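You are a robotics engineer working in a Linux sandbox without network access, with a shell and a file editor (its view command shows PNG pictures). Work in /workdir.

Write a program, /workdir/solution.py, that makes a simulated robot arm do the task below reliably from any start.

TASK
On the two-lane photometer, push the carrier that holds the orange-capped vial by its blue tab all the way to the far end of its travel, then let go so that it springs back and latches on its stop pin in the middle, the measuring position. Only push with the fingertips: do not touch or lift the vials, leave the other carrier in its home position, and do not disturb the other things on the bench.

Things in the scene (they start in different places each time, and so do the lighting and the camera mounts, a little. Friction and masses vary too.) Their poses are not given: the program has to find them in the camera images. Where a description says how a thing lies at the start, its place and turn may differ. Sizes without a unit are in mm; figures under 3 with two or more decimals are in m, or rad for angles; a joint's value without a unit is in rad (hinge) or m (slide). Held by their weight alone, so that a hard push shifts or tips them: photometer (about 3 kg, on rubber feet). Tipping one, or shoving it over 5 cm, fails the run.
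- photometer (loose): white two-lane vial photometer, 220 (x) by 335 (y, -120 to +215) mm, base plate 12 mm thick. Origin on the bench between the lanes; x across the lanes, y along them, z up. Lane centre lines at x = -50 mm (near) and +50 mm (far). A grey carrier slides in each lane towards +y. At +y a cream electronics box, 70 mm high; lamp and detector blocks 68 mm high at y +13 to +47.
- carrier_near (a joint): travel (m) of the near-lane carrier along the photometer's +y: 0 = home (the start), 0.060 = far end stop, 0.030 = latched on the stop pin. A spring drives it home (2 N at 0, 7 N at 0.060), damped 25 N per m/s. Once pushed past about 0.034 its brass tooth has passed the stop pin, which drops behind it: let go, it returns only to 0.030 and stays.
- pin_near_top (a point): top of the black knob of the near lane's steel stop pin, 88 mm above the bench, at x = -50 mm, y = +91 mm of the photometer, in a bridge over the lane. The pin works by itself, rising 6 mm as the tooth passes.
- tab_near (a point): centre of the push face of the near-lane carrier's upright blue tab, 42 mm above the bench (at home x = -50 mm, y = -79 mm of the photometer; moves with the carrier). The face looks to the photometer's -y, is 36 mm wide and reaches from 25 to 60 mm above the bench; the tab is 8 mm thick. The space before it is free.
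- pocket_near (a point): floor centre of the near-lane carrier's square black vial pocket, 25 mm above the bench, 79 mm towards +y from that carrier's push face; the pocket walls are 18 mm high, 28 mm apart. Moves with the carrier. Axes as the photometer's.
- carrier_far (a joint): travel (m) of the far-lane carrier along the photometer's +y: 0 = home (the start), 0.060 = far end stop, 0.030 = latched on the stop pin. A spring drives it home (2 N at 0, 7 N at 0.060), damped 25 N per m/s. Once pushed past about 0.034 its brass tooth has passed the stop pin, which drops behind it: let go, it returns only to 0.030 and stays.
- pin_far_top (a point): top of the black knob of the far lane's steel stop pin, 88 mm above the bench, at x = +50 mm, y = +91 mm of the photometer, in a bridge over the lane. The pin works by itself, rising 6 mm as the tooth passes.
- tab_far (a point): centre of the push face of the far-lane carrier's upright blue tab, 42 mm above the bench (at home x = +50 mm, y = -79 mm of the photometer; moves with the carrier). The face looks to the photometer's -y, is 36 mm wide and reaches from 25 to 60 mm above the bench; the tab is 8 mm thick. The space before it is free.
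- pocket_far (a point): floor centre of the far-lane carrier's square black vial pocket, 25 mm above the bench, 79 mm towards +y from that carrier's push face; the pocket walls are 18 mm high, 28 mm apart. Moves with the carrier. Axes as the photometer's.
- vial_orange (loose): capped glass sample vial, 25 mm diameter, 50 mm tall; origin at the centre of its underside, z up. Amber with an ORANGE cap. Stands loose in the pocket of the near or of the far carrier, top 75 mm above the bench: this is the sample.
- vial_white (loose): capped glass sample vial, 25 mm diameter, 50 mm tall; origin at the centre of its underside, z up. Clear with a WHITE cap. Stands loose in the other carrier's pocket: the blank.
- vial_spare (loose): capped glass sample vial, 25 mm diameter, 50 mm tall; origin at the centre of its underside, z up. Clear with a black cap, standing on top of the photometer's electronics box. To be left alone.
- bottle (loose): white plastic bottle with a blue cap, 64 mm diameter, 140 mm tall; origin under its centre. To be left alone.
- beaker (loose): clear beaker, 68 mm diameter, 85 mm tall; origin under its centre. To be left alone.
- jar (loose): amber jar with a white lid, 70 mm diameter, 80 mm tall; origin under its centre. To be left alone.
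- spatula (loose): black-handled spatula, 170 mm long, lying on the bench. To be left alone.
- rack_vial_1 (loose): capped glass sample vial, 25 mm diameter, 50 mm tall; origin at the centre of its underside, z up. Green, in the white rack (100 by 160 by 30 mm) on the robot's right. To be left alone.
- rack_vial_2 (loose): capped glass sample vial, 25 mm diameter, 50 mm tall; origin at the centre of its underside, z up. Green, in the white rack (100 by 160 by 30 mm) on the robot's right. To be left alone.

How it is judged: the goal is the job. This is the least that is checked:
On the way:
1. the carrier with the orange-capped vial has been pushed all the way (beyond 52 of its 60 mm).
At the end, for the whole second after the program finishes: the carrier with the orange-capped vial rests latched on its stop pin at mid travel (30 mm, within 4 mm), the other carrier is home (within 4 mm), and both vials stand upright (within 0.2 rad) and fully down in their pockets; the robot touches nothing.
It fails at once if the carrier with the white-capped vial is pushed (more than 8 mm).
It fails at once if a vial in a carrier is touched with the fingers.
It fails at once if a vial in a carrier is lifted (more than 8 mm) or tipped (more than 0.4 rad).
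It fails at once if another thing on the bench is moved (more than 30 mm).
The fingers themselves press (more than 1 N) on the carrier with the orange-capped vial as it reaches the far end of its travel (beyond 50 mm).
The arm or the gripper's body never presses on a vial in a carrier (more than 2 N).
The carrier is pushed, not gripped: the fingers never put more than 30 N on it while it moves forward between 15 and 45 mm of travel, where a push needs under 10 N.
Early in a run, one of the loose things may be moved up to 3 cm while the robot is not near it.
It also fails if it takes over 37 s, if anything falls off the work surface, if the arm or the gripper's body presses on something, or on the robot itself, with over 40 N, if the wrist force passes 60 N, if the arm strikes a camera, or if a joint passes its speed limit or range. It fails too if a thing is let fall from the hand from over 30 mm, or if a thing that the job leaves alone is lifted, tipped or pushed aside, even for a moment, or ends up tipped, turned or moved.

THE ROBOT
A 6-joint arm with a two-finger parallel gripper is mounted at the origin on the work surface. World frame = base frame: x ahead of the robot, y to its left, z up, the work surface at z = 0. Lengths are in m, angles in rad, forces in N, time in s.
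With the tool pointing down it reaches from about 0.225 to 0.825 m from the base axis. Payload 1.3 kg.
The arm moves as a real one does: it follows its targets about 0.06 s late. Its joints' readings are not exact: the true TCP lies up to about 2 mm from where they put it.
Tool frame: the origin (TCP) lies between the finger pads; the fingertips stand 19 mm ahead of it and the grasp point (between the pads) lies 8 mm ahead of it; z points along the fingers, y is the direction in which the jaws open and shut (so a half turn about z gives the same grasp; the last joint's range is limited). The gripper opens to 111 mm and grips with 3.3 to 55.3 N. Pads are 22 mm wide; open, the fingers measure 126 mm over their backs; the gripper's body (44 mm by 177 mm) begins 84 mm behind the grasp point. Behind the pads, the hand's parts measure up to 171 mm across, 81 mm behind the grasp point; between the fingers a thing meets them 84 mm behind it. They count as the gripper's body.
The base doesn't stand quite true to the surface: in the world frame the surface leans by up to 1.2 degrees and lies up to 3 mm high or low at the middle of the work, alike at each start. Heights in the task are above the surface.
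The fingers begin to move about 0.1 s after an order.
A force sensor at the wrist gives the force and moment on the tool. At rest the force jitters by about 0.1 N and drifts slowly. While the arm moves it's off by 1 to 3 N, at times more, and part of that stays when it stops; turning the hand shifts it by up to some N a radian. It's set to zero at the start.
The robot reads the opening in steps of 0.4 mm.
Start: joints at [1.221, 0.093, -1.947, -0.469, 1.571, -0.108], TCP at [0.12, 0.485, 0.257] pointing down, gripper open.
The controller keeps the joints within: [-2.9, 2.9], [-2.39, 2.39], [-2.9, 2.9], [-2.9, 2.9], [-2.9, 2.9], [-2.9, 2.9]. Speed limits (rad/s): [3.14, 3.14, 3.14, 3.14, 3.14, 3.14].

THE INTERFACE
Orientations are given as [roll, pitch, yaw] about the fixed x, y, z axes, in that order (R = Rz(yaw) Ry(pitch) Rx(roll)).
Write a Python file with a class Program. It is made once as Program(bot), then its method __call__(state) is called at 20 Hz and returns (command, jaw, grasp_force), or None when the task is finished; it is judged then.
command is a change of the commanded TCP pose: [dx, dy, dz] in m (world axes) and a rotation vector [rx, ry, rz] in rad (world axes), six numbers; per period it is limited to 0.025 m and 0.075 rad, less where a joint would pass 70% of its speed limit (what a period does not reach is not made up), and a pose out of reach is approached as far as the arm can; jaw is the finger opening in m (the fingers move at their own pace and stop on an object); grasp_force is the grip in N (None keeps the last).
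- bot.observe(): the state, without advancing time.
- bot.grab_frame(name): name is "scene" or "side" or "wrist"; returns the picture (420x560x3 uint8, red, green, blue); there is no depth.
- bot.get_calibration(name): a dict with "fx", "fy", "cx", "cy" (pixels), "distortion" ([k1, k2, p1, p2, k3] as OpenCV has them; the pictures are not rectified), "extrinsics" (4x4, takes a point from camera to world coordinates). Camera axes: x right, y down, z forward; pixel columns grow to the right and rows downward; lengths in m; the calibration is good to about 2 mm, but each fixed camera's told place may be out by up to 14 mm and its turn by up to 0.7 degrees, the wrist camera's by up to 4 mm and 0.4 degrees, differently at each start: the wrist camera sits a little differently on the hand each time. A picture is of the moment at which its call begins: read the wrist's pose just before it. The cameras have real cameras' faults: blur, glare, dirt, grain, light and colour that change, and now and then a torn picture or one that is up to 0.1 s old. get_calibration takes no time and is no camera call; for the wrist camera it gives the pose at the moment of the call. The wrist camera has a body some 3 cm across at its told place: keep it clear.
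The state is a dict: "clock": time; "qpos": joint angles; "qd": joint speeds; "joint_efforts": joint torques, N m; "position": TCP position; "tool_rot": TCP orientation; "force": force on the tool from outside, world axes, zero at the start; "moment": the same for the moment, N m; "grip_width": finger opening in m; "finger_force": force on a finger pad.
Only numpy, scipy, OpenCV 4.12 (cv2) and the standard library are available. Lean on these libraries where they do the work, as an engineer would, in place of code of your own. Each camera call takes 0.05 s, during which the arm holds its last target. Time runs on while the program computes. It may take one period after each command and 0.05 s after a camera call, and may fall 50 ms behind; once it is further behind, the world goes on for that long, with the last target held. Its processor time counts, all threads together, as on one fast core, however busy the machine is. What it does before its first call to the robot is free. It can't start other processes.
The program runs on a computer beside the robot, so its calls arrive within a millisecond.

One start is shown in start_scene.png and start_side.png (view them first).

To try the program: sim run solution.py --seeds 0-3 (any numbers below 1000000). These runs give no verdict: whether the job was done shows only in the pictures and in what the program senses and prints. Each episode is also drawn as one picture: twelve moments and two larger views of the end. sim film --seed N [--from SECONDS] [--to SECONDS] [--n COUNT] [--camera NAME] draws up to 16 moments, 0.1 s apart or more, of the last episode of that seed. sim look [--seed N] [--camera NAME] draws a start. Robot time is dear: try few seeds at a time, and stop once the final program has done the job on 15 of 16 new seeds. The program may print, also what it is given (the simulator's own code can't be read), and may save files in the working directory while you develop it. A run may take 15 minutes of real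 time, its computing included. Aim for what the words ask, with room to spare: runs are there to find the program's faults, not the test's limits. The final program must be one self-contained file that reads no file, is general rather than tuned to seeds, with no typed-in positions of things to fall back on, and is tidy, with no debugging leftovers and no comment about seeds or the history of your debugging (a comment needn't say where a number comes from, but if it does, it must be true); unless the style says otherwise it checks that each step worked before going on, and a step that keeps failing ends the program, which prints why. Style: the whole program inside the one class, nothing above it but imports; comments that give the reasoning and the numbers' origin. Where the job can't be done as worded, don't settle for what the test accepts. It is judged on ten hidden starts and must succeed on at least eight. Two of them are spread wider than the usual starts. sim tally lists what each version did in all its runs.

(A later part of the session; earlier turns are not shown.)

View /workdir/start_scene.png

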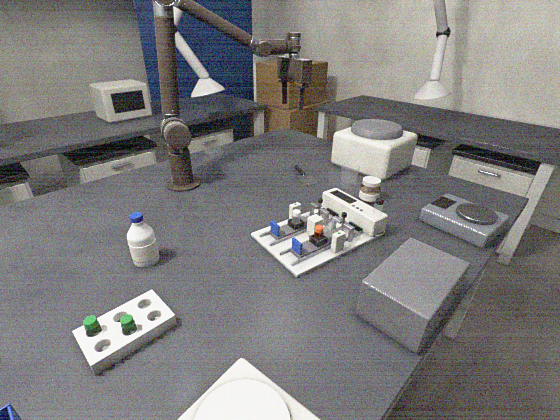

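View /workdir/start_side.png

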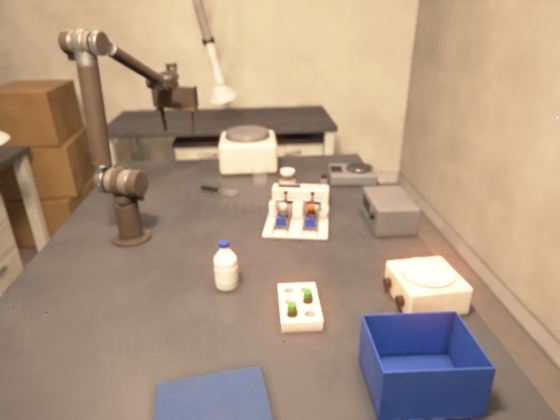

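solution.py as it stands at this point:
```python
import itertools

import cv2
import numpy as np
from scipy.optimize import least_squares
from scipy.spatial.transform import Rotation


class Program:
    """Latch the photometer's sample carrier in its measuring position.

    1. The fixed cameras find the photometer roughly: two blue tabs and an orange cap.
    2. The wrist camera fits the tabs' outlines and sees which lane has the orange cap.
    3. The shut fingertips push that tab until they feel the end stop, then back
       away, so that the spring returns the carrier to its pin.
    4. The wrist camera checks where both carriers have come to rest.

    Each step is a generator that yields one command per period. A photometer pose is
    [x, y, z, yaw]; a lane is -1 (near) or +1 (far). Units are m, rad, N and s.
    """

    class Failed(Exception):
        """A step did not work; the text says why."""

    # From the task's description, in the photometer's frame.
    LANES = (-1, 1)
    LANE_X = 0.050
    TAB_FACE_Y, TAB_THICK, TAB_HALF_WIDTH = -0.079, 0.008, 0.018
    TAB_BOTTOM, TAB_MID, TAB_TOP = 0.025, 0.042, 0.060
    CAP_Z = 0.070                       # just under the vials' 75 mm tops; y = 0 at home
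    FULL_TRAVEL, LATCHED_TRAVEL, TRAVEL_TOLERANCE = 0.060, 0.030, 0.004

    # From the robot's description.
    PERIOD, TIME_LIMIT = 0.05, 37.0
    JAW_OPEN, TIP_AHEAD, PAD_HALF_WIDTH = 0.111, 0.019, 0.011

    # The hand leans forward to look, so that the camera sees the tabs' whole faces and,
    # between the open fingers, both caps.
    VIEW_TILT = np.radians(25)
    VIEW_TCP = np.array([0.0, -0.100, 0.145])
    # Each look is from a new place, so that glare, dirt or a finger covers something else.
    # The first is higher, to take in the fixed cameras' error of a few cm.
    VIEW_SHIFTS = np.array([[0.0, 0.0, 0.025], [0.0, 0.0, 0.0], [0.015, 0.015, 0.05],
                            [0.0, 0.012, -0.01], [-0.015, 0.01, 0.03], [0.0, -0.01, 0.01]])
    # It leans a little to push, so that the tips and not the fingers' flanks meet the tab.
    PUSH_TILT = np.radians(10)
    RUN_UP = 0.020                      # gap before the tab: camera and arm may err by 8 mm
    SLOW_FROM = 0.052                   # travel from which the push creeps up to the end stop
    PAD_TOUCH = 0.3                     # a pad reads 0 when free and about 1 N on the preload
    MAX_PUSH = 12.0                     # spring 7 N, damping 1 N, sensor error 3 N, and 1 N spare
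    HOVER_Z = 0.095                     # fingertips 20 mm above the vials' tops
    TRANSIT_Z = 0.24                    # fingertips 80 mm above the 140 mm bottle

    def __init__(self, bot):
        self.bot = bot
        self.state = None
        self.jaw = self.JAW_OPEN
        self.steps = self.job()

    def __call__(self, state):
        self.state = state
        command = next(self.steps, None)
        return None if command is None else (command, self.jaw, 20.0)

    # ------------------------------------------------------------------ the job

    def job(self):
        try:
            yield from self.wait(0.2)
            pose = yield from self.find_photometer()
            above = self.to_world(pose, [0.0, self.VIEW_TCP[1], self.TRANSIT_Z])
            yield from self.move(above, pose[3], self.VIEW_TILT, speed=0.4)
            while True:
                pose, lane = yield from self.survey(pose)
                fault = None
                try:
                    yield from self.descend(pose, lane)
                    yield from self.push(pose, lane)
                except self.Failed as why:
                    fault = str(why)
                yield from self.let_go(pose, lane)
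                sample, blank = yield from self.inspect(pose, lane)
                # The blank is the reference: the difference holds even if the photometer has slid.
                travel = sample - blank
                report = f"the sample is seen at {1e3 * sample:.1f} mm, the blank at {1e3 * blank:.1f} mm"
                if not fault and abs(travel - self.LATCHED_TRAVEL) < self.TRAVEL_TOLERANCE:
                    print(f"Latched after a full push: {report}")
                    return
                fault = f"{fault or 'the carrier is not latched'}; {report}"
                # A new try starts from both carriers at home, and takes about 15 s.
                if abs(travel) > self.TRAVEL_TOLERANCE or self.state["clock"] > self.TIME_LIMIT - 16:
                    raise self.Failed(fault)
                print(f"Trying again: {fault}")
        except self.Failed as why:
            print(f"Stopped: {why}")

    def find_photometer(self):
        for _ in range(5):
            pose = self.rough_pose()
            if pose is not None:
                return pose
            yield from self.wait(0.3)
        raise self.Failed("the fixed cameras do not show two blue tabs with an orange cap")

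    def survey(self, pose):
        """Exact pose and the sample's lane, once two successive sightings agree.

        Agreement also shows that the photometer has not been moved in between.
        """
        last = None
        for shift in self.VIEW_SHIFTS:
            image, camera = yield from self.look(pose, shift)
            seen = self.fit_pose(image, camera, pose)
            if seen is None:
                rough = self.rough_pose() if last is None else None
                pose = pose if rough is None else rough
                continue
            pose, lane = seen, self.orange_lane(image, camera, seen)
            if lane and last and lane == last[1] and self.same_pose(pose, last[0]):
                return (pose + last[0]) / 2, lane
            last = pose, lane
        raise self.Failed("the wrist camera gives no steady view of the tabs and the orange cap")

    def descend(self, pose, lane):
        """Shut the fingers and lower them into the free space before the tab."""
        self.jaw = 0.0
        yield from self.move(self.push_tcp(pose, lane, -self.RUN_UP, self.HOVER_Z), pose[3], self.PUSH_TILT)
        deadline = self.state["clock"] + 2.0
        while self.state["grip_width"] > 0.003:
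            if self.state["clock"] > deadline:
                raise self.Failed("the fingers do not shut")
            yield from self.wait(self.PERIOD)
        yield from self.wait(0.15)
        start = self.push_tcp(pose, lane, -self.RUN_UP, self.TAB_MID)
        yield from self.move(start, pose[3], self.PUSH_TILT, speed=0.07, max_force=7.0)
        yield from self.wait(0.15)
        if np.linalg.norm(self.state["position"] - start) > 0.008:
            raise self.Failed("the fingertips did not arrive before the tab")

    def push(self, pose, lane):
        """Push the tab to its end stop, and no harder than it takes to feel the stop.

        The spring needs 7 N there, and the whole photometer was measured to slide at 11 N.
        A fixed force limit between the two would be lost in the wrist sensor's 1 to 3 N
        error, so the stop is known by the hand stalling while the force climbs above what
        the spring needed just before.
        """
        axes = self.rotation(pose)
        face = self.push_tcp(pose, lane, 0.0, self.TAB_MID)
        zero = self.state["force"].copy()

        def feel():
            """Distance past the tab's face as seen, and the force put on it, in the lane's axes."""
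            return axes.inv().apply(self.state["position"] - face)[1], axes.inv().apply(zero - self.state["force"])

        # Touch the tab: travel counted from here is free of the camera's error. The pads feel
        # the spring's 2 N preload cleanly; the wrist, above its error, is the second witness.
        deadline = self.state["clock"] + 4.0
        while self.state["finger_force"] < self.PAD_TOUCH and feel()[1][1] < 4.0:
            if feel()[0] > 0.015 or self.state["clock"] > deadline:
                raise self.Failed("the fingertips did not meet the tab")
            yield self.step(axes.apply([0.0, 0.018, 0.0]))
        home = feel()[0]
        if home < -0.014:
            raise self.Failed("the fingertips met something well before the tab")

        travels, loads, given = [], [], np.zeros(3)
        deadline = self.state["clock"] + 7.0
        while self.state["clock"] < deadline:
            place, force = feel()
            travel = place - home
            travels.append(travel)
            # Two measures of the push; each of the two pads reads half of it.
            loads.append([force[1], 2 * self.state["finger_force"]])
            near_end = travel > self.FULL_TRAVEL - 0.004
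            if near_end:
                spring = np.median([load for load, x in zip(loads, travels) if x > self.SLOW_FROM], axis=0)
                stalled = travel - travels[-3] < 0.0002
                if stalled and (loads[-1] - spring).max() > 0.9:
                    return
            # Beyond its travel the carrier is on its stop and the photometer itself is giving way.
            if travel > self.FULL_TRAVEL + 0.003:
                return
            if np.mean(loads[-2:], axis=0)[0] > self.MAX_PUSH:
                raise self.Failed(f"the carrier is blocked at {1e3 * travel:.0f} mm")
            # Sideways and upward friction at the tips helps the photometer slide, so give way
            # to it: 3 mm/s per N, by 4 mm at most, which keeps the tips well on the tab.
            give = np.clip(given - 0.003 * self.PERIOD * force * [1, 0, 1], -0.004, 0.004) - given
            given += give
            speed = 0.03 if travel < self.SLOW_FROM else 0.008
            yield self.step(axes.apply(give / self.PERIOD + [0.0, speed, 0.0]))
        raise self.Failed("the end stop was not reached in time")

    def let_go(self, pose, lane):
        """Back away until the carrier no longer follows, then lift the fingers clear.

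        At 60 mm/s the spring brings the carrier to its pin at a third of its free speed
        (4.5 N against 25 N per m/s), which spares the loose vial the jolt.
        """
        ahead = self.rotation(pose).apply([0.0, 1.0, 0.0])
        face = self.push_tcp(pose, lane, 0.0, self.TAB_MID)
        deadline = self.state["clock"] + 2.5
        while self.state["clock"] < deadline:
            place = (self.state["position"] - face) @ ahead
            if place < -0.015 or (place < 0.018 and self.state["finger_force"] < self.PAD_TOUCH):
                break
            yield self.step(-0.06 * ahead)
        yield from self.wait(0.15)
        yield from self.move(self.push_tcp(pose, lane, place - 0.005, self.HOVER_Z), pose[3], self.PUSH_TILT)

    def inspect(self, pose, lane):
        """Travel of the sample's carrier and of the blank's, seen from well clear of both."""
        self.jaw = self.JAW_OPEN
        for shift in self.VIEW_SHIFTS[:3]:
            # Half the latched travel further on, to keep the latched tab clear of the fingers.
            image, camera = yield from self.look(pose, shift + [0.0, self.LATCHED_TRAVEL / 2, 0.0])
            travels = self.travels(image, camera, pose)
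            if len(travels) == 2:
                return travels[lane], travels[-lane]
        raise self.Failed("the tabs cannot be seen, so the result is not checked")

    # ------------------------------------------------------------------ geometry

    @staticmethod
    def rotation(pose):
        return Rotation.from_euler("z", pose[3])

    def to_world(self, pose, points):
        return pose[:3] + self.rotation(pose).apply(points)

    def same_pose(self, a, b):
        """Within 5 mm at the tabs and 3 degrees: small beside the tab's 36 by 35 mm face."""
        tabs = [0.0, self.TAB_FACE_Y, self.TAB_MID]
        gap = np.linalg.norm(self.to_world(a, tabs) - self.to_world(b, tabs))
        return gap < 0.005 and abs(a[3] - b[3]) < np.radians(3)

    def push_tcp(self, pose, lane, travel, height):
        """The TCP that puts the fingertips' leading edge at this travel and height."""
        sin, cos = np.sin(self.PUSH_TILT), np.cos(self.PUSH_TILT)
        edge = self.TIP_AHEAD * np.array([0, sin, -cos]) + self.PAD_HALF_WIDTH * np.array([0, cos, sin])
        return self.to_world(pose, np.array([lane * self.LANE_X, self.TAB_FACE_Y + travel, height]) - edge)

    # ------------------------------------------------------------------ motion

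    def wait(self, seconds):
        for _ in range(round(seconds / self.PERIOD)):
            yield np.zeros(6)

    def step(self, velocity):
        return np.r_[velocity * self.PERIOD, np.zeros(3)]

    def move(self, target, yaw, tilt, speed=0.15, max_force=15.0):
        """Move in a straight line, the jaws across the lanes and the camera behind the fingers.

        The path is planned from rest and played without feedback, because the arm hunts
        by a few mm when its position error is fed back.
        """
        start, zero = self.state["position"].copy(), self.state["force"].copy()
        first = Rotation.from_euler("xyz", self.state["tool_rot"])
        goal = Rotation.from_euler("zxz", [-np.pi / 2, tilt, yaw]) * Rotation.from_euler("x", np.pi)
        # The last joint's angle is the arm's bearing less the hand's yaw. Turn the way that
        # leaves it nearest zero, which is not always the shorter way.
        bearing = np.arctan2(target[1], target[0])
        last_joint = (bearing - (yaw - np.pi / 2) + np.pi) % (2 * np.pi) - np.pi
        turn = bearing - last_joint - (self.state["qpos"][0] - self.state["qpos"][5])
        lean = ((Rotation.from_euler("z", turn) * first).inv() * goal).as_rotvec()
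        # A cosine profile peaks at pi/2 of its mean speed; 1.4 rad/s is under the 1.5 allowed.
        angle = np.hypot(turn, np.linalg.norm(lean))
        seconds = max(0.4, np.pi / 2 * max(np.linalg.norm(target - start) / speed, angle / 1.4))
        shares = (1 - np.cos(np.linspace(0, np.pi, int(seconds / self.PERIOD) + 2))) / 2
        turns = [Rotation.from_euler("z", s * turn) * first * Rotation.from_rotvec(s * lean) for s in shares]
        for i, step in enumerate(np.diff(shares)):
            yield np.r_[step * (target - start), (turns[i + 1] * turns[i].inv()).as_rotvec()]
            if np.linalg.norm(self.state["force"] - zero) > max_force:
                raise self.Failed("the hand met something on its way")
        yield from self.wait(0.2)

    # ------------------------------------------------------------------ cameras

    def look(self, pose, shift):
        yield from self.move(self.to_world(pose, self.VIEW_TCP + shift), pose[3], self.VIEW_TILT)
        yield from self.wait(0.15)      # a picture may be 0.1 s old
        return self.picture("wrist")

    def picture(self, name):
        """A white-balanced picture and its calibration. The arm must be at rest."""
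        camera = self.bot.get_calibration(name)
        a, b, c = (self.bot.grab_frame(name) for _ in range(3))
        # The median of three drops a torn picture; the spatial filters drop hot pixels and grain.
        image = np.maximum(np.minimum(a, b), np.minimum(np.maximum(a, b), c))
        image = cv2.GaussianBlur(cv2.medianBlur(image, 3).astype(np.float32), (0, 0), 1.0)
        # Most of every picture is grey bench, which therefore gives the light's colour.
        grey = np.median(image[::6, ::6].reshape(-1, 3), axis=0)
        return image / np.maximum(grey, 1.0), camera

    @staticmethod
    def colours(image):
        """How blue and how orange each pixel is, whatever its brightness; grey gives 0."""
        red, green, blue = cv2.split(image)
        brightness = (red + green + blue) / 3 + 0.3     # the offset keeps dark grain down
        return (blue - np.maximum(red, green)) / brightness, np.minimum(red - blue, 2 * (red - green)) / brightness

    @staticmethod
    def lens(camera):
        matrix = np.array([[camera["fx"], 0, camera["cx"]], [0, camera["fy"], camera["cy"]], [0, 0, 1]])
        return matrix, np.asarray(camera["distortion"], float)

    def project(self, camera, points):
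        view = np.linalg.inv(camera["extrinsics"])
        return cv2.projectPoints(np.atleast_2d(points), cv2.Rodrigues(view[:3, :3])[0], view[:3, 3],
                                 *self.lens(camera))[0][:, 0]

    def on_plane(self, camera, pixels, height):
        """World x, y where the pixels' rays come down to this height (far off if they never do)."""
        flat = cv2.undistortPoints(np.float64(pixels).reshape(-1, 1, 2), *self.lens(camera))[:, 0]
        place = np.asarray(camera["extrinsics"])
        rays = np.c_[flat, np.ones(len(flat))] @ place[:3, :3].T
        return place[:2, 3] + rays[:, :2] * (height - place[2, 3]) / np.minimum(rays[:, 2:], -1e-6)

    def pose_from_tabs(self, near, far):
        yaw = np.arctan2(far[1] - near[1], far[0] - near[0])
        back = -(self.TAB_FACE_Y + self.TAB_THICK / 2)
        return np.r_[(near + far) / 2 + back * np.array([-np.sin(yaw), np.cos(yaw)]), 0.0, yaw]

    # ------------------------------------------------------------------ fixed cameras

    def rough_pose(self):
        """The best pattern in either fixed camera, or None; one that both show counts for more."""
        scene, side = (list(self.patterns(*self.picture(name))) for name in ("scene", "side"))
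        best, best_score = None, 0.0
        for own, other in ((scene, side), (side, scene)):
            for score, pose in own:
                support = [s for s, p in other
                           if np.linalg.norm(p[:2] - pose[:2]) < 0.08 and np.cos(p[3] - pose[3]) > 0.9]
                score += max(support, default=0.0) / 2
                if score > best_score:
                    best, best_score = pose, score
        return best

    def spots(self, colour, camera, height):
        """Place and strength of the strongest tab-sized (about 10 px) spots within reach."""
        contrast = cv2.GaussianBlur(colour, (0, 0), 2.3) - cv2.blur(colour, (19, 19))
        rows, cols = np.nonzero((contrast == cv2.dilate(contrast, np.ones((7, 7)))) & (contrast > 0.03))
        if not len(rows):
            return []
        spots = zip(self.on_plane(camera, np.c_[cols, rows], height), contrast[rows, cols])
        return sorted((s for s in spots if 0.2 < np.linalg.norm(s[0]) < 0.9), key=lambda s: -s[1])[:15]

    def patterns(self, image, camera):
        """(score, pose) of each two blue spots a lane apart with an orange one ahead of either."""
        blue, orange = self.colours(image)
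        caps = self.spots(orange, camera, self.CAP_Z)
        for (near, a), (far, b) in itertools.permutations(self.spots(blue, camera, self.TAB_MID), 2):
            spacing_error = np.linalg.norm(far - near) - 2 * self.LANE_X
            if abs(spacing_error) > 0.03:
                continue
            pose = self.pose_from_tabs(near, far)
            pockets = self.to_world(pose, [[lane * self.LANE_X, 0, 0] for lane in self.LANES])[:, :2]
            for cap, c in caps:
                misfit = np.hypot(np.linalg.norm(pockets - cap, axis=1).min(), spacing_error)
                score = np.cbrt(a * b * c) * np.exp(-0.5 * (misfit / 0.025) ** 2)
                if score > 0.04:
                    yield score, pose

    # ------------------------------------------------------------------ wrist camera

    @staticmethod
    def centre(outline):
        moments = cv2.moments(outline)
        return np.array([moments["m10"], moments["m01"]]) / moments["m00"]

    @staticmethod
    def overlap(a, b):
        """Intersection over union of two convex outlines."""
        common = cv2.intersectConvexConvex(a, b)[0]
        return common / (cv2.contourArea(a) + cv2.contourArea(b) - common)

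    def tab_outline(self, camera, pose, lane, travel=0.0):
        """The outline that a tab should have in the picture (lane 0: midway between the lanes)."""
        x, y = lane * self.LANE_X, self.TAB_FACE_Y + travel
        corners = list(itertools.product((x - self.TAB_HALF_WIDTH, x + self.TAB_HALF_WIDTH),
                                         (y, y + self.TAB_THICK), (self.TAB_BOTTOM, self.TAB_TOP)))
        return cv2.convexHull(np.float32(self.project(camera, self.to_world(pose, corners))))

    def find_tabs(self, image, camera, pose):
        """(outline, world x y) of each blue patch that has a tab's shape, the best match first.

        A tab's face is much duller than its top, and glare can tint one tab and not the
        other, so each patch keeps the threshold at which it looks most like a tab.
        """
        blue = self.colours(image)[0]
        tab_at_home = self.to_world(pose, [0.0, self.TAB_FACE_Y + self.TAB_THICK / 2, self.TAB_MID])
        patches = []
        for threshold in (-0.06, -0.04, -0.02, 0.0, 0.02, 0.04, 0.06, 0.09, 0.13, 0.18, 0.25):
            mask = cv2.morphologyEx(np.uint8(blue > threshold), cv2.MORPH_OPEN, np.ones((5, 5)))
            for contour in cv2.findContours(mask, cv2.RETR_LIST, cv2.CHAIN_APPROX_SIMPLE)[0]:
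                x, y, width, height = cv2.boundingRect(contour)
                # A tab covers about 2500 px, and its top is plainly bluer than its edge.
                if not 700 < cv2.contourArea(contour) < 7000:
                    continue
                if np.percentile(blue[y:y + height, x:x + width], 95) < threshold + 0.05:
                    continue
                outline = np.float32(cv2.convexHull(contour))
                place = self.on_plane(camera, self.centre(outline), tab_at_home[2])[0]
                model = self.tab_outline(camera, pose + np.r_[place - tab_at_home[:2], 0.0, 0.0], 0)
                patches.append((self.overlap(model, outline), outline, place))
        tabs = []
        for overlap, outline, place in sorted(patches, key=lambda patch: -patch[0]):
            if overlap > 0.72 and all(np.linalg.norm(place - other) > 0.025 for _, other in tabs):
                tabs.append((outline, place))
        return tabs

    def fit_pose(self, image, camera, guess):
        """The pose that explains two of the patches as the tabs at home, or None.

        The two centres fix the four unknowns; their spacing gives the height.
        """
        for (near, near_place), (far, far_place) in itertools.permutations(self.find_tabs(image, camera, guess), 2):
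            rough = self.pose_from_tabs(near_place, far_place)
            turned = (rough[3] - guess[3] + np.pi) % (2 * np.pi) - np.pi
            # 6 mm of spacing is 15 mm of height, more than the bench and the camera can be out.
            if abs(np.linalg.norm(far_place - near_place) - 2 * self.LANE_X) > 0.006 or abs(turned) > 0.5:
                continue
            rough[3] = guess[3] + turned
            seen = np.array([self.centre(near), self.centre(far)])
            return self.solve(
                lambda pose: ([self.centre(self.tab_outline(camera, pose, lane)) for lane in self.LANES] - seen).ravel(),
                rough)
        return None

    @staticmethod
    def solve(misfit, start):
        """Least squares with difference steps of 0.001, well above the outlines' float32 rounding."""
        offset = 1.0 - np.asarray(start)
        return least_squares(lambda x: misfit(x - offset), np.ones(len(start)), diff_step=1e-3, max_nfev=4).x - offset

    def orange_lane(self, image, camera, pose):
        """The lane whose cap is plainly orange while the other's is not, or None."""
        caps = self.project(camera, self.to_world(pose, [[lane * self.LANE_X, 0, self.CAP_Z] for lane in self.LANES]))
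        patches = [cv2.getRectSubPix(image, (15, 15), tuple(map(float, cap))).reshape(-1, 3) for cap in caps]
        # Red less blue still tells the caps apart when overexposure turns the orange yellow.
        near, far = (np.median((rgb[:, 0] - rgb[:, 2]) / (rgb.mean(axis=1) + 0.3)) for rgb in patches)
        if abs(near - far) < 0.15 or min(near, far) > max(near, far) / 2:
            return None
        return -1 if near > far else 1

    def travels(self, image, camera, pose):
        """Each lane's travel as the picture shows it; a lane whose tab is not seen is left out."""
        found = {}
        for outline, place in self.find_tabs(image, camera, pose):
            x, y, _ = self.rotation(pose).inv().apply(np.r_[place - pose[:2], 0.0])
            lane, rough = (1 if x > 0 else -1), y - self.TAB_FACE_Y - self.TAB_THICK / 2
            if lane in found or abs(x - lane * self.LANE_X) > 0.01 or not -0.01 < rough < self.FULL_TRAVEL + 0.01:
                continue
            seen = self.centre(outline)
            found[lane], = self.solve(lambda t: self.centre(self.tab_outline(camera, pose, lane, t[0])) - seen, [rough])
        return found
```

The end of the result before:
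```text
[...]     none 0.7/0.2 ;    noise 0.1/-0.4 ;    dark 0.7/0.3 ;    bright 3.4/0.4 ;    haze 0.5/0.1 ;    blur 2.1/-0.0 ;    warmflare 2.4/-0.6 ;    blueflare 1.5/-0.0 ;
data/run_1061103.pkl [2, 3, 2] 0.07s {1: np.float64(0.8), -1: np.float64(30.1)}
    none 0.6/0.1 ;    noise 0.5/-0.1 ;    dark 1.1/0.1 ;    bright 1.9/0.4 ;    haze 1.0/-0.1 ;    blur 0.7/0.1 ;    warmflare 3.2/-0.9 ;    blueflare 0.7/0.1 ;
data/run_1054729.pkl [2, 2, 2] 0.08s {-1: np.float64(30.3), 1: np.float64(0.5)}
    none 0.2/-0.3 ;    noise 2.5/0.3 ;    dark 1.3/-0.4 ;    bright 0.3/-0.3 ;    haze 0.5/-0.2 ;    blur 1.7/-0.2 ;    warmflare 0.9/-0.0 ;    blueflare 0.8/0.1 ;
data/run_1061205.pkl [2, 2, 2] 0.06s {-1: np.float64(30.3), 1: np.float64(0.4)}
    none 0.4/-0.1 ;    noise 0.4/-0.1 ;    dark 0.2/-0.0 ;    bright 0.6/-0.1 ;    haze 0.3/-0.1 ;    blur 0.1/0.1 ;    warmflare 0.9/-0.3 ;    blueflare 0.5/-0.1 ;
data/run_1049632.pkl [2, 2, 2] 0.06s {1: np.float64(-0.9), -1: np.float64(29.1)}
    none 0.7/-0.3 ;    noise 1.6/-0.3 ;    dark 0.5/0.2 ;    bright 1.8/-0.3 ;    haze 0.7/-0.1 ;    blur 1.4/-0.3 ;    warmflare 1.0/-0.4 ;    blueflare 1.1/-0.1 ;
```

```bash
cd /workdir; cat > dev/third.py <<'E'
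import sys;sys.path.insert(0,'.')
from solution import *
import pickle,glob,os
np.set_printoptions(precision=3,suppress=True,linewidth=170)
P=Program(None)
for f in sorted(glob.glob('data/run_*'),key=os.path.getmtime)[-int(sys.argv[1]):]:
    log,pics,(pose,lane)=pickle.load(open(f,'rb'))
    for n,im,c in pics:
        if n!='wrist': continue
        im=np.float32(im); b=P.colours(im)[0]; o=[]
        for ol,pl in P.find_tabs(im,c,pose):
            x,y,w,h=cv2.boundingRect(ol); o.append('%s %.2f'%((P.rotation(pose).inv().apply(np.r_[pl-pose[:2],0])[:2]*1e3).round(),np.percentile(b[y:y+h,x:x+w],95)))
        print(f[9:],*o,sep=' | ')
E
python3 dev/third.py 6
```

```text
1054238.pkl | [ 51. -75.] 0.36 | [-51. -75.] 0.42
1054238.pkl | [ 51. -73.] 0.42 | [-51. -73.] 0.41 | [ 4. 67.] -0.01
1054238.pkl | [ 51. -45.] 0.42 | [-51. -75.] 0.42 | [-91. 158.] 0.00
1057301.pkl | [ 51. -73.] 0.43 | [-50. -74.] 0.31
1057301.pkl | [ 51. -74.] 0.44 | [-51. -74.] 0.32
1057301.pkl | [ 51. -44.] 0.44 | [-51. -75.] 0.33
1061103.pkl | [ 51. -74.] 0.45 | [-50. -74.] 0.37
1061103.pkl | [ 51. -74.] 0.45 | [-51. -74.] 0.35 | [-128.  131.] 0.01
1061103.pkl | [ 50. -73.] 0.45 | [-52. -44.] 0.35
1054729.pkl | [-50. -74.] 0.33 | [ 51. -74.] 0.30
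1054729.pkl | [ 51. -74.] 0.24 | [-51. -74.] 0.30
1054729.pkl | [-51. -43.] 0.32 | [ 51. -73.] 0.21
1061205.pkl | [-51. -74.] 0.44 | [ 51. -73.] 0.42
1061205.pkl | [ 51. -74.] 0.41 | [-51. -74.] 0.44
1061205.pkl | [-51. -43.] 0.44 | [ 51. -74.] 0.45
1049632.pkl | [ 51. -74.] 0.19 | [-50. -74.] 0.38
1049632.pkl | [ 51. -73.] 0.27 | [-51. -73.] 0.43
1049632.pkl | [ 51. -75.] 0.22 | [-51. -45.] 0.42
```

```bash
cd /workdir; python3 - <<'E'
s=open('solution.py').read()
s=s.replace('''                # A tab covers about 2500 px, and its top is plainly bluer than its edge.
''','''                # A tab covers about 2500 px, and its top is bluer than both grey and its own edge.
''').replace("95) < threshold + 0.05:","95) < max(threshold, 0.02) + 0.05:")
a=s.index("            while True:\n"); b=s.index("    def find_photometer")
s=s[:a]+'''            while True:
                pose, lane = yield from self.survey(pose)
                fault = yield from self.attempt(pose, lane)
                if fault is None:
                    return
                if self.state["clock"] > self.TIME_LIMIT - self.RETRY_TIME:
                    raise self.Failed(f"{fault}; no time is left to try again")
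                print(f"Trying again: {fault}")
        except self.Failed as why:
            print(f"Stopped: {why}")

    def attempt(self, pose, lane):
        """One push. Returns None if it worked, or the fault if a new try can start from home."""
        try:
            yield from self.descend(pose, lane)
            home, zero = yield from self.touch(pose, lane)
        except self.Failed as why:
            yield from self.let_go(pose, lane)
            return str(why)
        fault = None
        try:
            yield from self.push(pose, lane, home, zero)
        except self.Failed as why:
            fault = str(why)
        yield from self.let_go(pose, lane)

        sample, blank = yield from self.inspect(pose, lane)
        report = f"the sample is seen at {1e3 * sample:.1f} mm, the blank at {1e3 * blank:.1f} mm"
        if abs(blank) > self.TRAVEL_TOLERANCE:
            raise self.Failed(f"the blank's carrier or the whole photometer has moved; {report}")
        # Measuring the sample against the blank cancels the camera's error.
        if fault is None and abs(sample - blank - self.LATCHED_TRAVEL) < self.TRAVEL_TOLERANCE:
            print(f"Latched after a full push: {report}")
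            return None
        fault = f"{fault or 'the carrier is not latched'}; {report}"
        if abs(sample - blank) > self.TRAVEL_TOLERANCE:
            raise self.Failed(fault)
        return fault

'''+s[b:]
a=s.index("    def push(self"); b=s.index("        travels, loads, given")
s=s[:a]+'''    def touch(self, pose, lane):
        """Creep up to the tab. Returns where it was met, and the wrist's reading when free.

        Travel counted from this touch is free of the camera's error. The pads feel the
        spring's 2 N preload cleanly; the wrist, above its 3 N error, is the second witness.
        """
        ahead = self.rotation(pose).apply([0.0, 1.0, 0.0])
        zero = self.state["force"].copy()
        deadline = self.state["clock"] + 4.0
        while self.state["finger_force"] < self.PAD_TOUCH and (zero - self.state["force"]) @ ahead < 4.0:
            if self.advance(pose, lane) > self.TOUCH_WINDOW or self.state["clock"] > deadline:
                raise self.Failed("the fingertips did not meet the tab")
            yield self.step(0.018 * ahead)
        if self.advance(pose, lane) < -self.TOUCH_WINDOW:
            raise self.Failed("the fingertips met something well before the tab")
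        return self.advance(pose, lane), zero

    def push(self, pose, lane, home, zero):
        """Push the tab to its end stop, and no harder than it takes to feel the stop.

        The spring needs 7 N there, and the whole photometer was measured to slide at 11 N.
        A fixed force limit between the two would be lost in the wrist sensor's 1 to 3 N
        error, so the stop is known by the hand stalling while the force climbs above what
        the spring needed just before.
        """
        axes = self.rotation(pose)
'''+s[b:]
s=s.replace('''            place, force = feel()
            travel = place - home
''','''            travel = self.advance(pose, lane) - home
            force = axes.inv().apply(zero - self.state["force"])    # on the tab, in the lane's axes
''')
s=s.replace('''            near_end = travel > self.FULL_TRAVEL - 0.004
            if near_end:
''','''            if travel > self.FULL_TRAVEL - 0.004:
''')
s=s.replace('''                stalled = travel - travels[-3] < 0.0002
''','''                # Stalled is a quarter of the 0.8 mm ordered over two periods. The spring alone
                # adds no more than 0.7 N over the slow stretch.
                stalled = travel - travels[-3] < 0.0002
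''')
s=s.replace('''        face = self.push_tcp(pose, lane, 0.0, self.TAB_MID)
        deadline = self.state["clock"] + 2.5
        while self.state["clock"] < deadline:
            place = (self.state["position"] - face) @ ahead
            if place < -0.015 or (place < 0.018 and self.state["finger_force"] < self.PAD_TOUCH):
''','''        deadline = self.state["clock"] + 2.5
        while self.state["clock"] < deadline:
            place = self.advance(pose, lane)
            free = self.state["finger_force"] < self.PAD_TOUCH
            if place < -self.TOUCH_WINDOW or (free and place < self.LATCHED_TRAVEL - self.TOUCH_WINDOW):
''')
s=s.replace('''        yield from self.move(self.push_tcp(pose, lane, place - 0.005, self.HOVER_Z), pose[3], self.PUSH_TILT)
''','''        clear = self.push_tcp(pose, lane, self.advance(pose, lane), self.HOVER_Z)
        yield from self.move(clear, pose[3], self.PUSH_TILT)
''')
s=s.replace('''        self.jaw = self.JAW_OPEN
        for shift in self.VIEW_SHIFTS[:3]''','''        for shift in self.VIEW_SHIFTS[:3]''')
s=s.replace('''    def look(self, pose, shift):
''','''    def look(self, pose, shift):
        self.jaw = self.JAW_OPEN
''')
s=s.replace('''    # ------------------------------------------------------------------ motion
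''','''    def advance(self, pose, lane):
        """How far the fingertips are past the place where the camera saw the tab's face."""
        offset = self.state["position"] - self.push_tcp(pose, lane, 0.0, self.TAB_MID)
        return self.rotation(pose).inv().apply(offset)[1]

    # ------------------------------------------------------------------ motion
''')
s=s.replace('''    RUN_UP = 0.020                      # gap before the tab: camera and arm may err by 8 mm
''','''    TOUCH_WINDOW = 0.014                # camera (4 mm, 0.4 degrees) and arm (2 mm) may err by 8 mm
    RUN_UP = 0.022                      # the fingers come down well outside that window
''')
s=s.replace('''    TRANSIT_Z =''','''    RETRY_TIME = 16.0                   # survey, push and inspection take about 13 s
    TRANSIT_Z =''')
s=s.replace("a pad reads 0 when free and about 1 N on the preload","a pad reads 0 when free and half the 2 N preload on the tab")
open('solution.py','w').write(s)
E
cat solution.py; python3 -m pyflakes solution.py; awk 'length>120' solution.py
```

```text
import itertools

import cv2
import numpy as np
from scipy.optimize import least_squares
from scipy.spatial.transform import Rotation


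class Program:
    """Latch the photometer's sample carrier in its measuring position.

    1. The fixed cameras find the photometer roughly: two blue tabs and an orange cap.
    2. The wrist camera fits the tabs' outlines and sees which lane has the orange cap.
    3. The shut fingertips push that tab until they feel the end stop, then back
       away, so that the spring returns the carrier to its pin.
    4. The wrist camera checks where both carriers have come to rest.

    Each step is a generator that yields one command per period. A photometer pose is
    [x, y, z, yaw]; a lane is -1 (near) or +1 (far). Units are m, rad, N and s.
    """

    class Failed(Exception):
        """A step did not work; the text says why."""

    # From the task's description, in the photometer's frame.
    LANES = (-1, 1)
    LANE_X = 0.050
    TAB_FACE_Y, TAB_THICK, TAB_HALF_WIDTH = -0.079, 0.008, 0.018
    TAB_BOTTOM, TAB_MID, TAB_TOP = 0.025, 0.042, 0.060
    CAP_Z = 0.070                       # just under the vials' 75 mm tops; y = 0 at home
    FULL_TRAVEL, LATCHED_TRAVEL, TRAVEL_TOLERANCE = 0.060, 0.030, 0.004

    # From the robot's description.
    PERIOD, TIME_LIMIT = 0.05, 37.0
    JAW_OPEN, TIP_AHEAD, PAD_HALF_WIDTH = 0.111, 0.019, 0.011

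    # The hand leans forward to look, so that the camera sees the tabs' whole faces and,
    # between the open fingers, both caps.
    VIEW_TILT = np.radians(25)
    VIEW_TCP = np.array([0.0, -0.100, 0.145])
    # Each look is from a new place, so that glare, dirt or a finger covers something else.
    # The first is higher, to take in the fixed cameras' error of a few cm.
    VIEW_SHIFTS = np.array([[0.0, 0.0, 0.025], [0.0, 0.0, 0.0], [0.015, 0.015, 0.05],
                            [0.0, 0.012, -0.01], [-0.015, 0.01, 0.03], [0.0, -0.01, 0.01]])
    # It leans a little to push, so that the tips and not the fingers' flanks meet the tab.
    PUSH_TILT = np.radians(10)
    TOUCH_WINDOW = 0.014                # camera (4 mm, 0.4 degrees) and arm (2 mm) may err by 8 mm
    RUN_UP = 0.022                      # the fingers come down well outside that window
    SLOW_FROM = 0.052                   # travel from which the push creeps up to the end stop
    PAD_TOUCH = 0.3                     # a pad reads 0 when free and half the 2 N preload on the tab
    MAX_PUSH = 12.0                     # spring 7 N, damping 1 N, sensor error 3 N, and 1 N spare
    HOVER_Z = 0.095                     # fingertips 20 mm above the vials' tops
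    RETRY_TIME = 16.0                   # survey, push and inspection take about 13 s
    TRANSIT_Z = 0.24                    # fingertips 80 mm above the 140 mm bottle

    def __init__(self, bot):
        self.bot = bot
        self.state = None
        self.jaw = self.JAW_OPEN
        self.steps = self.job()

    def __call__(self, state):
        self.state = state
        command = next(self.steps, None)
        return None if command is None else (command, self.jaw, 20.0)

    # ------------------------------------------------------------------ the job

    def job(self):
        try:
            yield from self.wait(0.2)
            pose = yield from self.find_photometer()
            above = self.to_world(pose, [0.0, self.VIEW_TCP[1], self.TRANSIT_Z])
            yield from self.move(above, pose[3], self.VIEW_TILT, speed=0.4)
            while True:
                pose, lane = yield from self.survey(pose)
                fault = yield from self.attempt(pose, lane)
                if fault is None:
                    return
                if self.state["clock"] > self.TIME_LIMIT - self.RETRY_TIME:
                    raise self.Failed(f"{fault}; no time is left to try again")
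                print(f"Trying again: {fault}")
        except self.Failed as why:
            print(f"Stopped: {why}")

    def attempt(self, pose, lane):
        """One push. Returns None if it worked, or the fault if a new try can start from home."""
        try:
            yield from self.descend(pose, lane)
            home, zero = yield from self.touch(pose, lane)
        except self.Failed as why:
            yield from self.let_go(pose, lane)
            return str(why)
        fault = None
        try:
            yield from self.push(pose, lane, home, zero)
        except self.Failed as why:
            fault = str(why)
        yield from self.let_go(pose, lane)

        sample, blank = yield from self.inspect(pose, lane)
        report = f"the sample is seen at {1e3 * sample:.1f} mm, the blank at {1e3 * blank:.1f} mm"
        if abs(blank) > self.TRAVEL_TOLERANCE:
            raise self.Failed(f"the blank's carrier or the whole photometer has moved; {report}")
        # Measuring the sample against the blank cancels the camera's error.
        if fault is None and abs(sample - blank - self.LATCHED_TRAVEL) < self.TRAVEL_TOLERANCE:
            print(f"Latched after a full push: {report}")
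            return None
        fault = f"{fault or 'the carrier is not latched'}; {report}"
        if abs(sample - blank) > self.TRAVEL_TOLERANCE:
            raise self.Failed(fault)
        return fault

    def find_photometer(self):
        for _ in range(5):
            pose = self.rough_pose()
            if pose is not None:
                return pose
            yield from self.wait(0.3)
        raise self.Failed("the fixed cameras do not show two blue tabs with an orange cap")

    def survey(self, pose):
        """Exact pose and the sample's lane, once two successive sightings agree.

        Agreement also shows that the photometer has not been moved in between.
        """
        last = None
        for shift in self.VIEW_SHIFTS:
            image, camera = yield from self.look(pose, shift)
            seen = self.fit_pose(image, camera, pose)
            if seen is None:
                rough = self.rough_pose() if last is None else None
                pose = pose if rough is None else rough
                continue
            pose, lane = seen, self.orange_lane(image, camera, seen)
            if lane and last and lane == last[1] and self.same_pose(pose, last[0]):
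                return (pose + last[0]) / 2, lane
            last = pose, lane
        raise self.Failed("the wrist camera gives no steady view of the tabs and the orange cap")

    def descend(self, pose, lane):
        """Shut the fingers and lower them into the free space before the tab."""
        self.jaw = 0.0
        yield from self.move(self.push_tcp(pose, lane, -self.RUN_UP, self.HOVER_Z), pose[3], self.PUSH_TILT)
        deadline = self.state["clock"] + 2.0
        while self.state["grip_width"] > 0.003:
            if self.state["clock"] > deadline:
                raise self.Failed("the fingers do not shut")
            yield from self.wait(self.PERIOD)
        yield from self.wait(0.15)
        start = self.push_tcp(pose, lane, -self.RUN_UP, self.TAB_MID)
        yield from self.move(start, pose[3], self.PUSH_TILT, speed=0.07, max_force=7.0)
        yield from self.wait(0.15)
        if np.linalg.norm(self.state["position"] - start) > 0.008:
            raise self.Failed("the fingertips did not arrive before the tab")

    def touch(self, pose, lane):
        """Creep up to the tab. Returns where it was met, and the wrist's reading when free.

        Travel counted from this touch is free of the camera's error. The pads feel the
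        spring's 2 N preload cleanly; the wrist, above its 3 N error, is the second witness.
        """
        ahead = self.rotation(pose).apply([0.0, 1.0, 0.0])
        zero = self.state["force"].copy()
        deadline = self.state["clock"] + 4.0
        while self.state["finger_force"] < self.PAD_TOUCH and (zero - self.state["force"]) @ ahead < 4.0:
            if self.advance(pose, lane) > self.TOUCH_WINDOW or self.state["clock"] > deadline:
                raise self.Failed("the fingertips did not meet the tab")
            yield self.step(0.018 * ahead)
        if self.advance(pose, lane) < -self.TOUCH_WINDOW:
            raise self.Failed("the fingertips met something well before the tab")
        return self.advance(pose, lane), zero

    def push(self, pose, lane, home, zero):
        """Push the tab to its end stop, and no harder than it takes to feel the stop.

        The spring needs 7 N there, and the whole photometer was measured to slide at 11 N.
        A fixed force limit between the two would be lost in the wrist sensor's 1 to 3 N
        error, so the stop is known by the hand stalling while the force climbs above what
        the spring needed just before.
        """
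        axes = self.rotation(pose)
        travels, loads, given = [], [], np.zeros(3)
        deadline = self.state["clock"] + 7.0
        while self.state["clock"] < deadline:
            travel = self.advance(pose, lane) - home
            force = axes.inv().apply(zero - self.state["force"])    # on the tab, in the lane's axes
            travels.append(travel)
            # Two measures of the push; each of the two pads reads half of it.
            loads.append([force[1], 2 * self.state["finger_force"]])
            if travel > self.FULL_TRAVEL - 0.004:
                spring = np.median([load for load, x in zip(loads, travels) if x > self.SLOW_FROM], axis=0)
                # Stalled is a quarter of the 0.8 mm ordered over two periods. The spring alone
                # adds no more than 0.7 N over the slow stretch.
                stalled = travel - travels[-3] < 0.0002
                if stalled and (loads[-1] - spring).max() > 0.9:
                    return
            # Beyond its travel the carrier is on its stop and the photometer itself is giving way.
            if travel > self.FULL_TRAVEL + 0.003:
                return
            if np.mean(loads[-2:], axis=0)[0] > self.MAX_PUSH:
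                raise self.Failed(f"the carrier is blocked at {1e3 * travel:.0f} mm")
            # Sideways and upward friction at the tips helps the photometer slide, so give way
            # to it: 3 mm/s per N, by 4 mm at most, which keeps the tips well on the tab.
            give = np.clip(given - 0.003 * self.PERIOD * force * [1, 0, 1], -0.004, 0.004) - given
            given += give
            speed = 0.03 if travel < self.SLOW_FROM else 0.008
            yield self.step(axes.apply(give / self.PERIOD + [0.0, speed, 0.0]))
        raise self.Failed("the end stop was not reached in time")

    def let_go(self, pose, lane):
        """Back away until the carrier no longer follows, then lift the fingers clear.

        At 60 mm/s the spring brings the carrier to its pin at a third of its free speed
        (4.5 N against 25 N per m/s), which spares the loose vial the jolt.
        """
        ahead = self.rotation(pose).apply([0.0, 1.0, 0.0])
        deadline = self.state["clock"] + 2.5
        while self.state["clock"] < deadline:
            place = self.advance(pose, lane)
            free = self.state["finger_force"] < self.PAD_TOUCH
            if place < -self.TOUCH_WINDOW or (free and place < self.LATCHED_TRAVEL - self.TOUCH_WINDOW):
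                break
            yield self.step(-0.06 * ahead)
        yield from self.wait(0.15)
        clear = self.push_tcp(pose, lane, self.advance(pose, lane), self.HOVER_Z)
        yield from self.move(clear, pose[3], self.PUSH_TILT)

    def inspect(self, pose, lane):
        """Travel of the sample's carrier and of the blank's, seen from well clear of both."""
        for shift in self.VIEW_SHIFTS[:3]:
            # Half the latched travel further on, to keep the latched tab clear of the fingers.
            image, camera = yield from self.look(pose, shift + [0.0, self.LATCHED_TRAVEL / 2, 0.0])
            travels = self.travels(image, camera, pose)
            if len(travels) == 2:
                return travels[lane], travels[-lane]
        raise self.Failed("the tabs cannot be seen, so the result is not checked")

    # ------------------------------------------------------------------ geometry

    @staticmethod
    def rotation(pose):
        return Rotation.from_euler("z", pose[3])

    def to_world(self, pose, points):
        return pose[:3] + self.rotation(pose).apply(points)

    def same_pose(self, a, b):
        """Within 5 mm at the tabs and 3 degrees: small beside the tab's 36 by 35 mm face."""
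        tabs = [0.0, self.TAB_FACE_Y, self.TAB_MID]
        gap = np.linalg.norm(self.to_world(a, tabs) - self.to_world(b, tabs))
        return gap < 0.005 and abs(a[3] - b[3]) < np.radians(3)

    def push_tcp(self, pose, lane, travel, height):
        """The TCP that puts the fingertips' leading edge at this travel and height."""
        sin, cos = np.sin(self.PUSH_TILT), np.cos(self.PUSH_TILT)
        edge = self.TIP_AHEAD * np.array([0, sin, -cos]) + self.PAD_HALF_WIDTH * np.array([0, cos, sin])
        return self.to_world(pose, np.array([lane * self.LANE_X, self.TAB_FACE_Y + travel, height]) - edge)

    def advance(self, pose, lane):
        """How far the fingertips are past the place where the camera saw the tab's face."""
        offset = self.state["position"] - self.push_tcp(pose, lane, 0.0, self.TAB_MID)
        return self.rotation(pose).inv().apply(offset)[1]

    # ------------------------------------------------------------------ motion

    def wait(self, seconds):
        for _ in range(round(seconds / self.PERIOD)):
            yield np.zeros(6)

    def step(self, velocity):
        return np.r_[velocity * self.PERIOD, np.zeros(3)]

    def move(self, target, yaw, tilt, speed=0.15, max_force=15.0):
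        """Move in a straight line, the jaws across the lanes and the camera behind the fingers.

        The path is planned from rest and played without feedback, because the arm hunts
        by a few mm when its position error is fed back.
        """
        start, zero = self.state["position"].copy(), self.state["force"].copy()
        first = Rotation.from_euler("xyz", self.state["tool_rot"])
        goal = Rotation.from_euler("zxz", [-np.pi / 2, tilt, yaw]) * Rotation.from_euler("x", np.pi)
        # The last joint's angle is the arm's bearing less the hand's yaw. Turn the way that
        # leaves it nearest zero, which is not always the shorter way.
        bearing = np.arctan2(target[1], target[0])
        last_joint = (bearing - (yaw - np.pi / 2) + np.pi) % (2 * np.pi) - np.pi
        turn = bearing - last_joint - (self.state["qpos"][0] - self.state["qpos"][5])
        lean = ((Rotation.from_euler("z", turn) * first).inv() * goal).as_rotvec()
        # A cosine profile peaks at pi/2 of its mean speed; 1.4 rad/s is under the 1.5 allowed.
        angle = np.hypot(turn, np.linalg.norm(lean))
        seconds = max(0.4, np.pi / 2 * max(np.linalg.norm(target - start) / speed, angle / 1.4))
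        shares = (1 - np.cos(np.linspace(0, np.pi, int(seconds / self.PERIOD) + 2))) / 2
        turns = [Rotation.from_euler("z", s * turn) * first * Rotation.from_rotvec(s * lean) for s in shares]
        for i, step in enumerate(np.diff(shares)):
            yield np.r_[step * (target - start), (turns[i + 1] * turns[i].inv()).as_rotvec()]
            if np.linalg.norm(self.state["force"] - zero) > max_force:
                raise self.Failed("the hand met something on its way")
        yield from self.wait(0.2)

    # ------------------------------------------------------------------ cameras

    def look(self, pose, shift):
        self.jaw = self.JAW_OPEN
        yield from self.move(self.to_world(pose, self.VIEW_TCP + shift), pose[3], self.VIEW_TILT)
        yield from self.wait(0.15)      # a picture may be 0.1 s old
        return self.picture("wrist")

    def picture(self, name):
        """A white-balanced picture and its calibration. The arm must be at rest."""
        camera = self.bot.get_calibration(name)
        a, b, c = (self.bot.grab_frame(name) for _ in range(3))
        # The median of three drops a torn picture; the spatial filters drop hot pixels and grain.
        image = np.maximum(np.minimum(a, b), np.minimum(np.maximum(a, b), c))
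        image = cv2.GaussianBlur(cv2.medianBlur(image, 3).astype(np.float32), (0, 0), 1.0)
        # Most of every picture is grey bench, which therefore gives the light's colour.
        grey = np.median(image[::6, ::6].reshape(-1, 3), axis=0)
        return image / np.maximum(grey, 1.0), camera

    @staticmethod
    def colours(image):
        """How blue and how orange each pixel is, whatever its brightness; grey gives 0."""
        red, green, blue = cv2.split(image)
        brightness = (red + green + blue) / 3 + 0.3     # the offset keeps dark grain down
        return (blue - np.maximum(red, green)) / brightness, np.minimum(red - blue, 2 * (red - green)) / brightness

    @staticmethod
    def lens(camera):
        matrix = np.array([[camera["fx"], 0, camera["cx"]], [0, camera["fy"], camera["cy"]], [0, 0, 1]])
        return matrix, np.asarray(camera["distortion"], float)

    def project(self, camera, points):
        view = np.linalg.inv(camera["extrinsics"])
        return cv2.projectPoints(np.atleast_2d(points), cv2.Rodrigues(view[:3, :3])[0], view[:3, 3],
                                 *self.lens(camera))[0][:, 0]

    def on_plane(self, camera, pixels, height):
        """World x, y where the pixels' rays come down to this height (far off if they never do)."""
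        flat = cv2.undistortPoints(np.float64(pixels).reshape(-1, 1, 2), *self.lens(camera))[:, 0]
        place = np.asarray(camera["extrinsics"])
        rays = np.c_[flat, np.ones(len(flat))] @ place[:3, :3].T
        return place[:2, 3] + rays[:, :2] * (height - place[2, 3]) / np.minimum(rays[:, 2:], -1e-6)

    def pose_from_tabs(self, near, far):
        yaw = np.arctan2(far[1] - near[1], far[0] - near[0])
        back = -(self.TAB_FACE_Y + self.TAB_THICK / 2)
        return np.r_[(near + far) / 2 + back * np.array([-np.sin(yaw), np.cos(yaw)]), 0.0, yaw]

    # ------------------------------------------------------------------ fixed cameras

    def rough_pose(self):
        """The best pattern in either fixed camera, or None; one that both show counts for more."""
        scene, side = (list(self.patterns(*self.picture(name))) for name in ("scene", "side"))
        best, best_score = None, 0.0
        for own, other in ((scene, side), (side, scene)):
            for score, pose in own:
                support = [s for s, p in other
                           if np.linalg.norm(p[:2] - pose[:2]) < 0.08 and np.cos(p[3] - pose[3]) > 0.9]
                score += max(support, default=0.0) / 2
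                if score > best_score:
                    best, best_score = pose, score
        return best

    def spots(self, colour, camera, height):
        """Place and strength of the strongest tab-sized (about 10 px) spots within reach."""
        contrast = cv2.GaussianBlur(colour, (0, 0), 2.3) - cv2.blur(colour, (19, 19))
        rows, cols = np.nonzero((contrast == cv2.dilate(contrast, np.ones((7, 7)))) & (contrast > 0.03))
        if not len(rows):
            return []
        spots = zip(self.on_plane(camera, np.c_[cols, rows], height), contrast[rows, cols])
        return sorted((s for s in spots if 0.2 < np.linalg.norm(s[0]) < 0.9), key=lambda s: -s[1])[:15]

    def patterns(self, image, camera):
        """(score, pose) of each two blue spots a lane apart with an orange one ahead of either."""
        blue, orange = self.colours(image)
        caps = self.spots(orange, camera, self.CAP_Z)
        for (near, a), (far, b) in itertools.permutations(self.spots(blue, camera, self.TAB_MID), 2):
            spacing_error = np.linalg.norm(far - near) - 2 * self.LANE_X
            if abs(spacing_error) > 0.03:
                continue
            pose = self.pose_from_tabs(near, far)
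            pockets = self.to_world(pose, [[lane * self.LANE_X, 0, 0] for lane in self.LANES])[:, :2]
            for cap, c in caps:
                misfit = np.hypot(np.linalg.norm(pockets - cap, axis=1).min(), spacing_error)
                score = np.cbrt(a * b * c) * np.exp(-0.5 * (misfit / 0.025) ** 2)
                if score > 0.04:
                    yield score, pose

    # ------------------------------------------------------------------ wrist camera

    @staticmethod
    def centre(outline):
        moments = cv2.moments(outline)
        return np.array([moments["m10"], moments["m01"]]) / moments["m00"]

    @staticmethod
    def overlap(a, b):
        """Intersection over union of two convex outlines."""
        common = cv2.intersectConvexConvex(a, b)[0]
        return common / (cv2.contourArea(a) + cv2.contourArea(b) - common)

    def tab_outline(self, camera, pose, lane, travel=0.0):
        """The outline that a tab should have in the picture (lane 0: midway between the lanes)."""
        x, y = lane * self.LANE_X, self.TAB_FACE_Y + travel
        corners = list(itertools.product((x - self.TAB_HALF_WIDTH, x + self.TAB_HALF_WIDTH),
                                         (y, y + self.TAB_THICK), (self.TAB_BOTTOM, self.TAB_TOP)))
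        return cv2.convexHull(np.float32(self.project(camera, self.to_world(pose, corners))))

    def find_tabs(self, image, camera, pose):
        """(outline, world x y) of each blue patch that has a tab's shape, the best match first.

        A tab's face is much duller than its top, and glare can tint one tab and not the
        other, so each patch keeps the threshold at which it looks most like a tab.
        """
        blue = self.colours(image)[0]
        tab_at_home = self.to_world(pose, [0.0, self.TAB_FACE_Y + self.TAB_THICK / 2, self.TAB_MID])
        patches = []
        for threshold in (-0.06, -0.04, -0.02, 0.0, 0.02, 0.04, 0.06, 0.09, 0.13, 0.18, 0.25):
            mask = cv2.morphologyEx(np.uint8(blue > threshold), cv2.MORPH_OPEN, np.ones((5, 5)))
            for contour in cv2.findContours(mask, cv2.RETR_LIST, cv2.CHAIN_APPROX_SIMPLE)[0]:
                x, y, width, height = cv2.boundingRect(contour)
                # A tab covers about 2500 px, and its top is bluer than both grey and its own edge.
                if not 700 < cv2.contourArea(contour) < 7000:
                    continue
                if np.percentile(blue[y:y + height, x:x + width], 95) < max(threshold, 0.02) + 0.05:
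                    continue
                outline = np.float32(cv2.convexHull(contour))
                place = self.on_plane(camera, self.centre(outline), tab_at_home[2])[0]
                model = self.tab_outline(camera, pose + np.r_[place - tab_at_home[:2], 0.0, 0.0], 0)
                patches.append((self.overlap(model, outline), outline, place))
        tabs = []
        for overlap, outline, place in sorted(patches, key=lambda patch: -patch[0]):
            if overlap > 0.72 and all(np.linalg.norm(place - other) > 0.025 for _, other in tabs):
                tabs.append((outline, place))
        return tabs

    def fit_pose(self, image, camera, guess):
        """The pose that explains two of the patches as the tabs at home, or None.

        The two centres fix the four unknowns; their spacing gives the height.
        """
        for (near, near_place), (far, far_place) in itertools.permutations(self.find_tabs(image, camera, guess), 2):
            rough = self.pose_from_tabs(near_place, far_place)
            turned = (rough[3] - guess[3] + np.pi) % (2 * np.pi) - np.pi
            # 6 mm of spacing is 15 mm of height, more than the bench and the camera can be out.
            if abs(np.linalg.norm(far_place - near_place) - 2 * self.LANE_X) > 0.006 or abs(turned) > 0.5:
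                continue
            rough[3] = guess[3] + turned
            seen = np.array([self.centre(near), self.centre(far)])
            return self.solve(
                lambda pose: ([self.centre(self.tab_outline(camera, pose, lane)) for lane in self.LANES] - seen).ravel(),
                rough)
        return None

    @staticmethod
    def solve(misfit, start):
        """Least squares with difference steps of 0.001, well above the outlines' float32 rounding."""
        offset = 1.0 - np.asarray(start)
        return least_squares(lambda x: misfit(x - offset), np.ones(len(start)), diff_step=1e-3, max_nfev=4).x - offset

    def orange_lane(self, image, camera, pose):
        """The lane whose cap is plainly orange while the other's is not, or None."""
        caps = self.project(camera, self.to_world(pose, [[lane * self.LANE_X, 0, self.CAP_Z] for lane in self.LANES]))
        patches = [cv2.getRectSubPix(image, (15, 15), tuple(map(float, cap))).reshape(-1, 3) for cap in caps]
        # Red less blue still tells the caps apart when overexposure turns the orange yellow.
        near, far = (np.median((rgb[:, 0] - rgb[:, 2]) / (rgb.mean(axis=1) + 0.3)) for rgb in patches)
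        if abs(near - far) < 0.15 or min(near, far) > max(near, far) / 2:
            return None
        return -1 if near > far else 1

    def travels(self, image, camera, pose):
        """Each lane's travel as the picture shows it; a lane whose tab is not seen is left out."""
        found = {}
        for outline, place in self.find_tabs(image, camera, pose):
            x, y, _ = self.rotation(pose).inv().apply(np.r_[place - pose[:2], 0.0])
            lane, rough = (1 if x > 0 else -1), y - self.TAB_FACE_Y - self.TAB_THICK / 2
            if lane in found or abs(x - lane * self.LANE_X) > 0.01 or not -0.01 < rough < self.FULL_TRAVEL + 0.01:
                continue
            seen = self.centre(outline)
            found[lane], = self.solve(lambda t: self.centre(self.tab_outline(camera, pose, lane, t[0])) - seen, [rough])
        return found
                lambda pose: ([self.centre(self.tab_outline(camera, pose, lane)) for lane in self.LANES] - seen).ravel(),
```

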